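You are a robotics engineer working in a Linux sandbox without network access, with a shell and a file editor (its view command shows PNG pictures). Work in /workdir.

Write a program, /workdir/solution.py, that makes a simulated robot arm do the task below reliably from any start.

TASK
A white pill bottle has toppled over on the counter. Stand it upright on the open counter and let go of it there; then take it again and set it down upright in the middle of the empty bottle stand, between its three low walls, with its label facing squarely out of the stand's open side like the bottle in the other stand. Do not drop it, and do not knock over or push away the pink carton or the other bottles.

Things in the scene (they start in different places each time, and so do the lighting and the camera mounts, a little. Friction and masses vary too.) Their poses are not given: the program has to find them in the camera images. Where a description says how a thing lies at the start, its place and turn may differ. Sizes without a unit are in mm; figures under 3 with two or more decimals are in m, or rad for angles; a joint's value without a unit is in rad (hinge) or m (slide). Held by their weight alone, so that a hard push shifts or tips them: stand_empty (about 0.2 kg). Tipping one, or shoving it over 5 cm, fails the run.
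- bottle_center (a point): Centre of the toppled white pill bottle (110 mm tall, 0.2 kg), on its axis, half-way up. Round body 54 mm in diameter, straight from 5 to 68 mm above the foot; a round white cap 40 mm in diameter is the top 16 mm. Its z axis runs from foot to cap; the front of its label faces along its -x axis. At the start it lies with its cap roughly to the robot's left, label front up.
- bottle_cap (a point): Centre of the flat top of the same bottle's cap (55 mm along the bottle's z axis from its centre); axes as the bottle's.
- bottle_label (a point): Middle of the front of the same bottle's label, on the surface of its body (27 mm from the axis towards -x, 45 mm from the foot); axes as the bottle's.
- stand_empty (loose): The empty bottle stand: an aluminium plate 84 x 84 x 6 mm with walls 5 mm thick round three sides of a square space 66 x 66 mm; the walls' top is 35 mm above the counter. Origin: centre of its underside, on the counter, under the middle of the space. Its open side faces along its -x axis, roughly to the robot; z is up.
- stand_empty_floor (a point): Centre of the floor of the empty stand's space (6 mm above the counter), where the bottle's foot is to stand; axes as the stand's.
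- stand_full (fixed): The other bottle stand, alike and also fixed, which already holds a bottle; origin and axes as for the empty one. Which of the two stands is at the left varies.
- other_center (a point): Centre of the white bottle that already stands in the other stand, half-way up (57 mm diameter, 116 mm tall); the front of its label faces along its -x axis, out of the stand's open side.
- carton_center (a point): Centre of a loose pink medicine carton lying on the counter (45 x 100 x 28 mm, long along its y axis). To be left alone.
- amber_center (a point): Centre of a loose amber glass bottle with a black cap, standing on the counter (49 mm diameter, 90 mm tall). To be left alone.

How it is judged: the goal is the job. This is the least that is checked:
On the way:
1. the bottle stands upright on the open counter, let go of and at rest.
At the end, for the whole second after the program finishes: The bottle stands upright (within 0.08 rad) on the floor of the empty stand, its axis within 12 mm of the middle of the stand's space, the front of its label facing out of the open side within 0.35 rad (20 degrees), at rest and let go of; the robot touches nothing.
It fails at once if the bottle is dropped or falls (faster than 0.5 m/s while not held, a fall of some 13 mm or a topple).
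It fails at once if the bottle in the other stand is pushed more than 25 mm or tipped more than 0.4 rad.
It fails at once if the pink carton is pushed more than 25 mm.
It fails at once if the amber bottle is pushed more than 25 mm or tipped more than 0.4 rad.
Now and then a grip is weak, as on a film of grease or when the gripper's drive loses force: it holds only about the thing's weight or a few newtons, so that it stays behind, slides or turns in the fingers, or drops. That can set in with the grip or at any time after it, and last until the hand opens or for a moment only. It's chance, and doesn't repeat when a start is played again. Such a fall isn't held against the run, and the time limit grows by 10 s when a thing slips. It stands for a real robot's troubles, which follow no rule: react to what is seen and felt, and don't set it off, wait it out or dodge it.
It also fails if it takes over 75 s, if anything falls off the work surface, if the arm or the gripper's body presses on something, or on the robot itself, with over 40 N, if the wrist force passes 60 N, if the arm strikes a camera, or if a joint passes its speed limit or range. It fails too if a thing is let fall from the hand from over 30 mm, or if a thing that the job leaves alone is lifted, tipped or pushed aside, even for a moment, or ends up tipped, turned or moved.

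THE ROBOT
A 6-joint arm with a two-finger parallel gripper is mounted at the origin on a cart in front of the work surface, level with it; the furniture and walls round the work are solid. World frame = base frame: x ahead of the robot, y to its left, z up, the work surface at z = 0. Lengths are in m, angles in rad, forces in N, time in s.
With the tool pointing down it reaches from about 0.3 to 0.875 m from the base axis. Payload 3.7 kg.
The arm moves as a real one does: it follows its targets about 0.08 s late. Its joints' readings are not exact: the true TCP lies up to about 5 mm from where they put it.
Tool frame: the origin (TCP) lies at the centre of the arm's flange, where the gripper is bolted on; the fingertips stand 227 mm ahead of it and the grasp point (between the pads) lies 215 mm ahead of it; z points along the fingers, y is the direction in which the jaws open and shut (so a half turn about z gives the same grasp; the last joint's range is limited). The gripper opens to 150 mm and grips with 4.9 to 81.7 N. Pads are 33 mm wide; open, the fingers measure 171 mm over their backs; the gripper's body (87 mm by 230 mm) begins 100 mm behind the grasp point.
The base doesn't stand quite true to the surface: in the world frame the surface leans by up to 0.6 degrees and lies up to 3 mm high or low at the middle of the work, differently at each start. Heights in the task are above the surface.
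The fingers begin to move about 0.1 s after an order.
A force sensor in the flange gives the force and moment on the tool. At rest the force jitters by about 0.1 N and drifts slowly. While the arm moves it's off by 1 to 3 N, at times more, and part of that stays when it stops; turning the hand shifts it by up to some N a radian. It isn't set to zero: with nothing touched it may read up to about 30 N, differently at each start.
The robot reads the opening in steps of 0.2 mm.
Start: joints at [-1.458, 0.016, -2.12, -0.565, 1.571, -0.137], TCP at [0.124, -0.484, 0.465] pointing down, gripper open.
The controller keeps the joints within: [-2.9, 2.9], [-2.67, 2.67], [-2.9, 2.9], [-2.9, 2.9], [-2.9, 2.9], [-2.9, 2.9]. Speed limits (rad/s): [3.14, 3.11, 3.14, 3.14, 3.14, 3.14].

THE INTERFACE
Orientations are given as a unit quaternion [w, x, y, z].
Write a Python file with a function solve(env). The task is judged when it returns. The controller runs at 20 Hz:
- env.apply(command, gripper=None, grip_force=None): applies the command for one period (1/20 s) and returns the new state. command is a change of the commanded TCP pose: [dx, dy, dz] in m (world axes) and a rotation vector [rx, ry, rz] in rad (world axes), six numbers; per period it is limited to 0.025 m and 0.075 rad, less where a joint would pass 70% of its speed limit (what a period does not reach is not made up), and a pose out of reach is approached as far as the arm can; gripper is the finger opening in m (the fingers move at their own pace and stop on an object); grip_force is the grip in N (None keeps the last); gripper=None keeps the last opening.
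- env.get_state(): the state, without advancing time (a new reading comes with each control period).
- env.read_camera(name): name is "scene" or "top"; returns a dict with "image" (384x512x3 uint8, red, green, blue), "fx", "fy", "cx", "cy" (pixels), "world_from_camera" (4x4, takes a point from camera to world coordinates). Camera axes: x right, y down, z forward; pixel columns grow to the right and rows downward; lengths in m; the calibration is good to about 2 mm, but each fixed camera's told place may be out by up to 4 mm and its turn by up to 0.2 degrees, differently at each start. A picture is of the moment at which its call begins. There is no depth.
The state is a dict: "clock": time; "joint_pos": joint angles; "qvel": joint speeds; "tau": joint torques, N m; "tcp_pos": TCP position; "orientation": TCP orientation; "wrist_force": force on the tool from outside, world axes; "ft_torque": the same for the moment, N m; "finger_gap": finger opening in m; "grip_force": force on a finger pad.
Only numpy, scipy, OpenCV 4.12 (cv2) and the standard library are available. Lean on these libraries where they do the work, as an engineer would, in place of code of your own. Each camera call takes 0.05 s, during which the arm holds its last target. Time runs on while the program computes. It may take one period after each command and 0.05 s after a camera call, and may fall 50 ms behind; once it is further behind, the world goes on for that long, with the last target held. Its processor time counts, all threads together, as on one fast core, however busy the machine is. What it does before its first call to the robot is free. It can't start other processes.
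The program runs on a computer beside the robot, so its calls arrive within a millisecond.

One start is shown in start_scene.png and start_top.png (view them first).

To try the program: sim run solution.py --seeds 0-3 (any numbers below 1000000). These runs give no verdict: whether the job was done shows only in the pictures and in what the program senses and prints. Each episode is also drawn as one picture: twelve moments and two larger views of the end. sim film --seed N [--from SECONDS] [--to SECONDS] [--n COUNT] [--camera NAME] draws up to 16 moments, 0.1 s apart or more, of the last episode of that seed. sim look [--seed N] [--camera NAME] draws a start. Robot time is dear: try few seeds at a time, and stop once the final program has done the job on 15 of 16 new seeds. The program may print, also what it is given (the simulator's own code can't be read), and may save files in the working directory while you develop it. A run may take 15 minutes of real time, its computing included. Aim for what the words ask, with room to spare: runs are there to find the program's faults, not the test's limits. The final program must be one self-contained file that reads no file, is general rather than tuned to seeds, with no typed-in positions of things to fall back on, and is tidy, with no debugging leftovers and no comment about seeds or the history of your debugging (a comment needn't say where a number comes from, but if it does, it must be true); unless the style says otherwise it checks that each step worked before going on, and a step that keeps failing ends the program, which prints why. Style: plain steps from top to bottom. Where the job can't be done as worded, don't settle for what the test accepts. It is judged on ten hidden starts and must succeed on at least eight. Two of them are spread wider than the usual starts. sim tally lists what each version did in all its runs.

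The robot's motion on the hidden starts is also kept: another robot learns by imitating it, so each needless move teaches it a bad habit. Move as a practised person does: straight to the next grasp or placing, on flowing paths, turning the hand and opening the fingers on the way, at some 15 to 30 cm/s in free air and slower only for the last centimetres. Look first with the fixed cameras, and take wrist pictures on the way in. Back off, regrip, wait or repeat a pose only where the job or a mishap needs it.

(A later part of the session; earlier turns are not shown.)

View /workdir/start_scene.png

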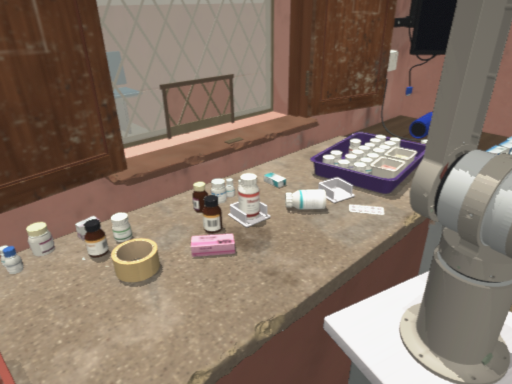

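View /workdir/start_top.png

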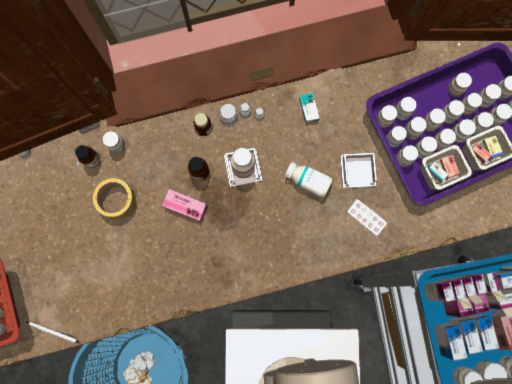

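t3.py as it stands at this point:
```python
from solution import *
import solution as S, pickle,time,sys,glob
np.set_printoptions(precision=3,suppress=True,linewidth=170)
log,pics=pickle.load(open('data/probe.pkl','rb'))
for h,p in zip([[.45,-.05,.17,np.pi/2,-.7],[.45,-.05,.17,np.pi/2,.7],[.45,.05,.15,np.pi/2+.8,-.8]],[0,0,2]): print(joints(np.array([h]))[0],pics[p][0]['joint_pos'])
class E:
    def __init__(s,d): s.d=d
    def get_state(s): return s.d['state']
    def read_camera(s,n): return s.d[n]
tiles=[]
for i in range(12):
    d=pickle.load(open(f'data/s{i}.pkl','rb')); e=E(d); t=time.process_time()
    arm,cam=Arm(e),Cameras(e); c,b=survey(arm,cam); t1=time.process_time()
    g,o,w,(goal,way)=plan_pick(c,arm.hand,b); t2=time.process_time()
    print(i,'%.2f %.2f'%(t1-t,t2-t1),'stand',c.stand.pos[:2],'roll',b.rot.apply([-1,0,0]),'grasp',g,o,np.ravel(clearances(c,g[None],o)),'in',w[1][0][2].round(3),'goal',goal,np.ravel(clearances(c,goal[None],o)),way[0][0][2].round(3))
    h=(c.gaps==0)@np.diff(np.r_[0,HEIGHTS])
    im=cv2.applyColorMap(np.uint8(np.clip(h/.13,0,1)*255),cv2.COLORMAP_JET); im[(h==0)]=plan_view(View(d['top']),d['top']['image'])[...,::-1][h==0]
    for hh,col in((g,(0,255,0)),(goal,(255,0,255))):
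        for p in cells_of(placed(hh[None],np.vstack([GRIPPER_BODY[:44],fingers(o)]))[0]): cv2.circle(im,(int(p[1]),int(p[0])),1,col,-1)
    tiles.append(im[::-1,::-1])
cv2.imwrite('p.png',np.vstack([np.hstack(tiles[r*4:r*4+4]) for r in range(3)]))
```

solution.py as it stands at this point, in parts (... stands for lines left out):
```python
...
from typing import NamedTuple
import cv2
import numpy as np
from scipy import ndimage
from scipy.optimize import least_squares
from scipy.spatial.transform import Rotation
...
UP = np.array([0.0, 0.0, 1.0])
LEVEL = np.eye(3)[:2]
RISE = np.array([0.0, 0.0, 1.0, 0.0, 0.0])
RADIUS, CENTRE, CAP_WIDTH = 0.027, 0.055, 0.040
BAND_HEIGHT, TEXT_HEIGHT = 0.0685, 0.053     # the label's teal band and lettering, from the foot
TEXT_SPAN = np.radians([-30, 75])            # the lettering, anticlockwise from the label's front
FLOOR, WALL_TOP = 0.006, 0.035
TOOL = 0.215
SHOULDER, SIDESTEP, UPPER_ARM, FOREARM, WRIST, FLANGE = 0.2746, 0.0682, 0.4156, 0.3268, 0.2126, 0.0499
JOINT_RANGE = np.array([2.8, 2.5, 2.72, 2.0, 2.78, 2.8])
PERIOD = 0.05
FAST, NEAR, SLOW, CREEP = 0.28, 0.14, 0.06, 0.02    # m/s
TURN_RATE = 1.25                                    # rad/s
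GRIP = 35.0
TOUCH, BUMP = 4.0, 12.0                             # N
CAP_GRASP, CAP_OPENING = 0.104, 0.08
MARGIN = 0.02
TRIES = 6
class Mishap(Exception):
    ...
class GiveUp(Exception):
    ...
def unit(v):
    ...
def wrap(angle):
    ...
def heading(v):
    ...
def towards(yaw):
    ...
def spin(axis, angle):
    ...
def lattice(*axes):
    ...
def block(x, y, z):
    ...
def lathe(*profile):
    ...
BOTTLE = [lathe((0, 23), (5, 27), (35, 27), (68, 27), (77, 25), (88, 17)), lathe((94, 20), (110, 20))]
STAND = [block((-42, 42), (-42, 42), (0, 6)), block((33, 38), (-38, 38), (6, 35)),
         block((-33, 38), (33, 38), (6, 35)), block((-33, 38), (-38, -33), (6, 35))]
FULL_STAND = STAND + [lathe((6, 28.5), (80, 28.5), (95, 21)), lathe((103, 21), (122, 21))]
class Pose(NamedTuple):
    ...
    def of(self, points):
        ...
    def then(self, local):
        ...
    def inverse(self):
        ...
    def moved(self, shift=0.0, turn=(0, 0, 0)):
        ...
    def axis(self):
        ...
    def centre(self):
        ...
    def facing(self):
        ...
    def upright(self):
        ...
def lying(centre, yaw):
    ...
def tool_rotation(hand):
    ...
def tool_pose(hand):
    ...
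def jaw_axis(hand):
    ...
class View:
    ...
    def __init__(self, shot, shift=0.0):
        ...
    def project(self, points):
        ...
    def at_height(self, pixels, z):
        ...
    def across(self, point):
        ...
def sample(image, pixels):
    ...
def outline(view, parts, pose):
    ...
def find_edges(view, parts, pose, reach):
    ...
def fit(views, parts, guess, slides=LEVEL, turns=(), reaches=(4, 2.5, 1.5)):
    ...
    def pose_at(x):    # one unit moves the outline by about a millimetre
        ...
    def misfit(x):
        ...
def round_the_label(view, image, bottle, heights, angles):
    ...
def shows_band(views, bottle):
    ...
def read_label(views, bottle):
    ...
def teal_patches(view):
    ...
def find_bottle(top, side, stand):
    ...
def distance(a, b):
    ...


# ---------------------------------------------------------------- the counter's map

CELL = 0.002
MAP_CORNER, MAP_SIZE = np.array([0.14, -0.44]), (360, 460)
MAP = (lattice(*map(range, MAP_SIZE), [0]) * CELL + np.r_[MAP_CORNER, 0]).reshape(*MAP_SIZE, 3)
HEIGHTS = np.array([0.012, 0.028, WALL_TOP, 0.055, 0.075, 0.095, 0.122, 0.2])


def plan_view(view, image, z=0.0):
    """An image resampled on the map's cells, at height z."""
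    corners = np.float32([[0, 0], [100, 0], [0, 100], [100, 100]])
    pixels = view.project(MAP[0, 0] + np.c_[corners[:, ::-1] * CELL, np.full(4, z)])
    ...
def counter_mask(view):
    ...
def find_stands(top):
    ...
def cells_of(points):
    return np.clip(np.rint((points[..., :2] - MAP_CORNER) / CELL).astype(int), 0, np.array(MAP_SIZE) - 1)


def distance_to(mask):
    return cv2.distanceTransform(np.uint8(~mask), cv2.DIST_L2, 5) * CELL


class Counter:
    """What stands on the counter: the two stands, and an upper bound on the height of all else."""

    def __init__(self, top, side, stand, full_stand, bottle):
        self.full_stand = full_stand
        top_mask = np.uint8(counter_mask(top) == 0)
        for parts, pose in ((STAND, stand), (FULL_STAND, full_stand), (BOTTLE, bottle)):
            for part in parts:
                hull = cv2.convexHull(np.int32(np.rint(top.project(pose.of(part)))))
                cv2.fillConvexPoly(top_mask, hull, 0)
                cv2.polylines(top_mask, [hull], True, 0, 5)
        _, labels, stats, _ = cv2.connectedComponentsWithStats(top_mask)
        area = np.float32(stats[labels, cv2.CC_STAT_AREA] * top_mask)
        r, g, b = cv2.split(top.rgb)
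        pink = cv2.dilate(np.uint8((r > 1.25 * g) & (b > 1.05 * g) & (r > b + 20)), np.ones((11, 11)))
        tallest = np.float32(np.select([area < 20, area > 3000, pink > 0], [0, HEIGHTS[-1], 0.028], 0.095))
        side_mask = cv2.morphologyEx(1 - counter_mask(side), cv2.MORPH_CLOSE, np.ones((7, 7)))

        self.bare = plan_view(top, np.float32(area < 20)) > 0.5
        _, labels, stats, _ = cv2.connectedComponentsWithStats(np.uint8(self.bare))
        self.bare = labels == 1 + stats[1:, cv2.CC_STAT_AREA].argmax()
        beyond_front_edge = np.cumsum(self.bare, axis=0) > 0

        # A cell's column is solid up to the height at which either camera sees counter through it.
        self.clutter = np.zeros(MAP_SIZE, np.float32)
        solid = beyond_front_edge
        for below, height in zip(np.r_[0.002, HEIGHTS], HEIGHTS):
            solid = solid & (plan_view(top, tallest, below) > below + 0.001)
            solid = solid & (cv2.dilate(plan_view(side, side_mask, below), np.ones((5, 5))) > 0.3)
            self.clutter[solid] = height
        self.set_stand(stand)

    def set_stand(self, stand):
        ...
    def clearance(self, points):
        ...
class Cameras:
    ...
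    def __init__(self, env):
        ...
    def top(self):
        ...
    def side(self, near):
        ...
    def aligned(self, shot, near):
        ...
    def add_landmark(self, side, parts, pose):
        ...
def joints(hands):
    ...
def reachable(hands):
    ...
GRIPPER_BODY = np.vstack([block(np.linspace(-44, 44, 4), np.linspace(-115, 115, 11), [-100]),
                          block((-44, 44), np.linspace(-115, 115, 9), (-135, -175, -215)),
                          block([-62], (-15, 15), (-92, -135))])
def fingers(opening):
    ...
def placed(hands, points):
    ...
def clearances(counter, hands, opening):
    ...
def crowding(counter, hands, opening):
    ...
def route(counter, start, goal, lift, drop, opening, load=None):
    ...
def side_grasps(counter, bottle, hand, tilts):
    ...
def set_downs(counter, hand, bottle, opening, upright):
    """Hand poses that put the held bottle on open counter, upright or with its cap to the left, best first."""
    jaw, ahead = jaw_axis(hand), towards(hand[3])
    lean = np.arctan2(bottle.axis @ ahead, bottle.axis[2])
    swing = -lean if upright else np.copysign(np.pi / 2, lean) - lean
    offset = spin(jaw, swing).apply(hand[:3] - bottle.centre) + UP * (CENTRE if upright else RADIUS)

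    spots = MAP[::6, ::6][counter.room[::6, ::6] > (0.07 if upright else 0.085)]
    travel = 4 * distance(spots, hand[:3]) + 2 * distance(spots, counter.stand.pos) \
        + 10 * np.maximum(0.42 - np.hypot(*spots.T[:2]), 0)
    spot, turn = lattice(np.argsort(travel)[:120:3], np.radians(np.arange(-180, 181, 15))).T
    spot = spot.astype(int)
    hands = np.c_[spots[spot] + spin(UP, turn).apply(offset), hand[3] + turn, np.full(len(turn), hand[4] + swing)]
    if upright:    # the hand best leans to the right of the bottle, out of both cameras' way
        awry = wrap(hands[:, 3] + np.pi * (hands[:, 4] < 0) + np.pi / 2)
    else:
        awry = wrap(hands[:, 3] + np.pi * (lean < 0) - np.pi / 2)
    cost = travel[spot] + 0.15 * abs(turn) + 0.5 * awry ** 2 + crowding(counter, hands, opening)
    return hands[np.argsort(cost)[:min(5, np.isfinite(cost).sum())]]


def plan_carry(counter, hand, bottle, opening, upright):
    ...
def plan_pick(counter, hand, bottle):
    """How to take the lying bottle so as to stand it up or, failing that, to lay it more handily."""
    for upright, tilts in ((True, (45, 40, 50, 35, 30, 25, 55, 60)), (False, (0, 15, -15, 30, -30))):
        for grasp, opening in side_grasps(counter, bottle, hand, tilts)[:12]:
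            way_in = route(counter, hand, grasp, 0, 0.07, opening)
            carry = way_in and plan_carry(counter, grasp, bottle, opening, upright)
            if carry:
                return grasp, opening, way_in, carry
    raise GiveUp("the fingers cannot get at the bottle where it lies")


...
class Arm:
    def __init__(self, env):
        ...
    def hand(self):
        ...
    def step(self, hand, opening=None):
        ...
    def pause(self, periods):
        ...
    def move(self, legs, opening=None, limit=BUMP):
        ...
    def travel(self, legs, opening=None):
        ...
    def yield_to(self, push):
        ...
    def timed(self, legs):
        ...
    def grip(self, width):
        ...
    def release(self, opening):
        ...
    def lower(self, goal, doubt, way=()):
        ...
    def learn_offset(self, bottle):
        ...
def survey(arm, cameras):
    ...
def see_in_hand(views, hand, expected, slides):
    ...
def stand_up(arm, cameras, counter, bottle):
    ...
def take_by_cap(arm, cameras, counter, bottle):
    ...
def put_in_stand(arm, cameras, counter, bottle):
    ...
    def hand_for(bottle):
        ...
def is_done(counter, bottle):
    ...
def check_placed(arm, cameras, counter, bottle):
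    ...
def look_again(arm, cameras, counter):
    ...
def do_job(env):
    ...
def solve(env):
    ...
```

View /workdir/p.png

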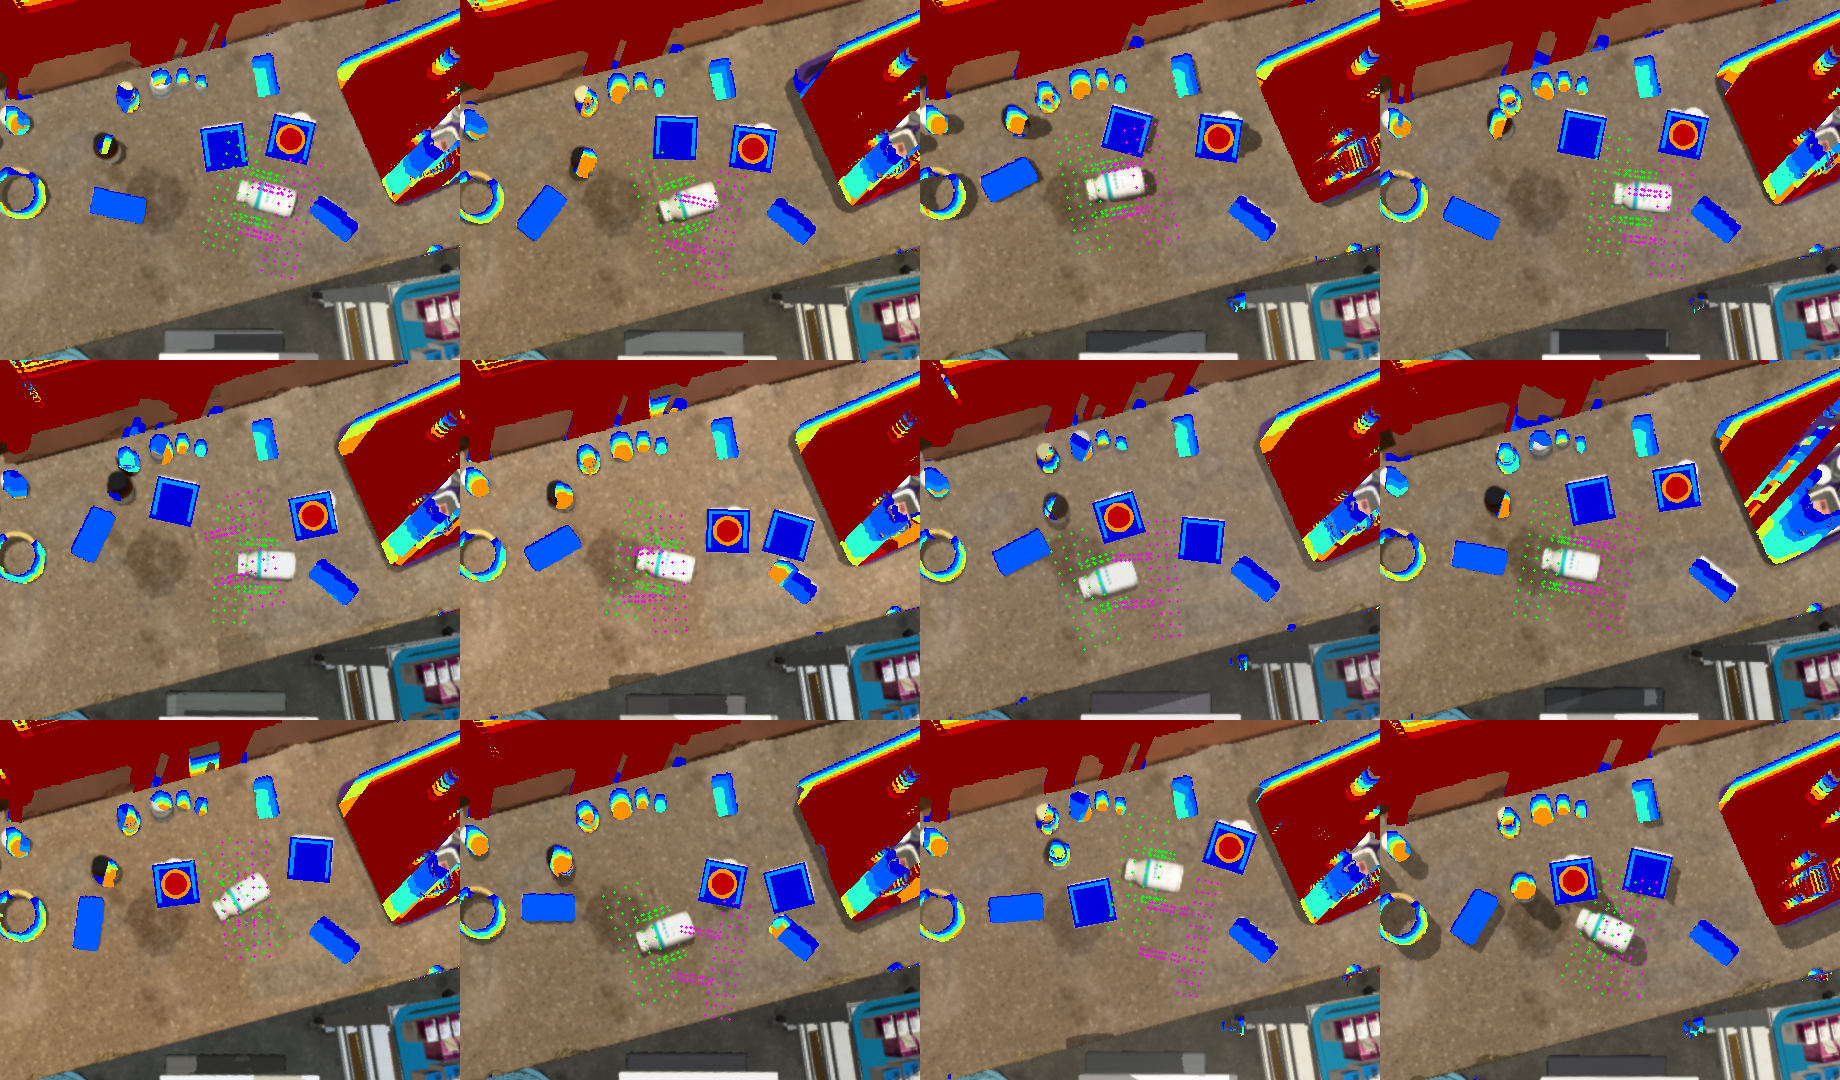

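```bash
cd /workdir; python3 - <<'E'
s=open('solution.py').read()
a=s.index("        _, labels, stats, _ = cv2.connectedComponentsWithStats(top_mask)")
b=s.index("        self.set_stand(stand)\n\n    def set_stand")
s=s[:a]+'''        _, labels, stats, centres = cv2.connectedComponentsWithStats(top_mask)
        side_counter = counter_mask(side)
        tallest = np.zeros(top_mask.shape, np.float32)
        for k in 1 + np.flatnonzero(stats[1:, cv2.CC_STAT_AREA] >= 20):
            rows, cols = np.nonzero(labels == k)
            tallest[rows, cols] = height_bound(top, side, side_counter, rows, cols)

        _, labels, stats, _ = cv2.connectedComponentsWithStats(np.uint8(plan_view(top, tallest) == 0))
        self.bare = labels == 1 + stats[1:, cv2.CC_STAT_AREA].argmax()
        solid = np.cumsum(self.bare, axis=0) > 0    # behind the counter's front edge
        self.clutter = np.where(solid, 0, LOW)

        # A cell's column is solid up to the height at which the top camera sees past it.
        for below, height in zip(np.r_[0, HEIGHTS], HEIGHTS):
            solid &= plan_view(top, tallest, below) > below + 0.001
            self.clutter[solid] = height
'''+s[b:]
s=s.replace("_, labels, stats, centres = cv2","_, labels, stats, _ = cv2")
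s=s.replace('''class Counter:
''','''def height_bound(top, side, side_counter, rows, cols):
    """How tall the thing that covers these pixels of the top picture may be."""
    if len(rows) > 3000:    # the tray, the window sill
        return HIGH
    r, g, b = np.median(top.rgb[rows, cols], axis=0)
    pink = r > 1.15 * g and b > g
    overhead = side.project(top.at_height(np.c_[cols, rows], LOW))
    flat = len(rows) > 400 and b > 0.85 * r > 120 and sample(side_counter, overhead).mean() > 0.3
    return LOW if pink or flat else BOTTLE_HIGH


class Counter:
''')
s=s.replace("HEIGHTS = np.array([0.012, 0.028, WALL_TOP, 0.055, 0.075, 0.095, 0.122, 0.2])","LOW, BOTTLE_HIGH, HIGH = 0.028, 0.095, 0.14\nHEIGHTS = np.array([FLOOR, LOW, WALL_TOP, 0.065, BOTTLE_HIGH, 0.122, HIGH])")
s=s.replace("(45, 40, 50, 35, 30, 25, 55, 60)","(45, 40, 50, 35, 30, 25, 20, 15, 10, 55, 60)")
s=s.replace("np.argsort(travel)[:120:3]","np.argsort(travel)[np.arange(40) ** 2 // 4 % len(spots)]")
open('solution.py','w').write(s)
E
OMP_NUM_THREADS=1 OPENBLAS_NUM_THREADS=1 python3 t3.py
cat > t4.py <<'E'
from solution import *
import pickle
log,pics=pickle.load(open('data/probe.pkl','rb'))
H=[[.45,-.05,.17,np.pi/2,.7],[.42,.05,.15,np.pi/2,-.8],[.45,.05,.15,np.pi/2+.8,-.8],[.45,.05,.16,np.pi/2+1,0]]
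rows=[]
for h,(s,t,c) in zip(H,pics):
    r=[]
    for v in (View(t),View(c)):
        h=np.array(h); P=placed(h[None],np.vstack([GRIPPER_BODY,fingers(s['finger_gap'])]))[0]
        o=v.project(P).mean(0).astype(int)-[90,90]; o=np.maximum(o,0)
        im=cv2.resize(v.shot['image'][o[1]:o[1]+180,o[0]:o[0]+180],None,fx=4,fy=4,interpolation=cv2.INTER_CUBIC)
        for k,p in enumerate(v.project(P)): cv2.circle(im,tuple(((p-o+.5)*4).astype(int)),2,(0,255,0) if 98<=k<102 else (255,0,0),-1)
        r.append(im)
    rows.append(np.hstack(r))
cv2.imwrite('q.png',np.vstack([rows[0],rows[1],rows[3]])[...,::-1])
E
python3 t4.py
```

View /workdir/p.png

View /workdir/q.png

```text
[[-0.592  0.156 -2.162 -0.308  2.135  0.849]] [ 0.115  0.222 -2.417 -0.972  0.876  1.721]
[[ 0.115  0.224 -2.417 -0.974  0.876  1.721]] [ 0.115  0.222 -2.417 -0.972  0.876  1.721]
[[-0.255  0.391 -1.771  0.138  1.932  0.376]] [-0.255  0.391 -1.772  0.138  1.932  0.377]
0 0.81 0.05 stand [0.564 0.031] roll [-0. -0.  1.] grasp [ 0.46  -0.054  0.03   1.319  0.785] 0.084 [0.029 0.032] in 0.19 goal [ 0.463 -0.059  0.05   1.319 -0.785] [0.036 0.028] 0.075
1 0.77 0.19 stand [0.583 0.047] roll [0.033 0.011 0.999] grasp [0.451 0.019 0.03  1.887 0.611] 0.084 [0.041 0.05 ] in 0.235 goal [ 0.415  0.037  0.05   1.363 -0.96 ] [0.078 0.023] 0.075
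2 0.67 0.06 stand [0.596 0.065] roll [ 0. -0.  1.] grasp [0.486 0.084 0.03  1.777 0.785] 0.084 [0.024 0.038] in 0.25 goal [ 0.477  0.085  0.05   1.777 -0.785] [0.038 0.05 ] 0.075
3 0.65 0.05 stand [0.589 0.075] roll [-0.104  0.011  0.995] grasp [ 0.462 -0.048  0.03   1.469  0.785] 0.084 [0.048 0.035] in 0.205 goal [ 0.463 -0.047  0.05   1.207 -0.785] [0.053 0.025] 0.075
4 0.66 0.06 stand [0.576 0.13 ] roll [-0. -0.  1.] grasp [ 0.446 -0.055  0.03   1.527  0.785] 0.084 [0.041 0.051] in 0.235 goal [ 0.438 -0.059  0.05   1.004 -0.785] [0.038 0.032] 0.075
5 0.65 0.05 stand [ 0.507 -0.178] roll [ 0.034 -0.007  0.999] grasp [0.445 0.063 0.03  1.354 0.785] 0.084 [0.05  0.051] in 0.22 goal [ 0.417  0.121  0.05   1.878 -0.785] [0.09  0.032] 0.075
6 0.66 0.16 stand [ 0.499 -0.084] roll [ 0. -0.  1.] grasp [0.418 0.098 0.03  1.889 0.611] 0.084 [0.026 0.037] in 0.25 goal [ 0.416  0.085  0.05   1.627 -0.96 ] [0.037 0.034] 0.075
7 0.66 0.05 stand [0.578 0.058] roll [-0. -0.  1.] grasp [0.447 0.092 0.03  1.384 0.698] 0.084 [0.028 0.028] in 0.205 goal [ 0.451  0.085  0.05   1.384 -0.873] [0.035 0.051] 0.075
8 0.66 0.04 stand [ 0.58  -0.141] roll [0.264 0.161 0.951] grasp [ 0.505 -0.01   0.03   2.119  0.175] 0.084 [0.056 0.022] in 0.13 goal [ 0.392  0.157  0.042  1.596 -1.396] [0.044 0.016] 0.075
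9 0.69 0.16 stand [ 0.523 -0.179] roll [-0. -0.  1.] grasp [0.431 0.065 0.03  1.922 0.611] 0.084 [0.066 0.07 ] in 0.25 goal [ 0.381  0.169  0.05   1.922 -0.96 ] [0.064 0.036] 0.075
10 0.71 0.05 stand [0.493 0.135] roll [ 0. -0.  1.] grasp [0.544 0.008 0.03  1.387 0.262] 0.084 [0.06  0.027] in 0.115 goal [ 0.369  0.097  0.05   1.91  -1.309] [0.039 0.031] 0.075
11 0.95 0.05 stand [ 0.552 -0.057] roll [-0. -0.  1.] grasp [0.432 0.02  0.03  1.15  0.175] 0.084 [0.036 0.025] in 0.13 goal [ 0.416  0.109  0.042  1.412 -1.396] [0.03  0.008] 0.105
```

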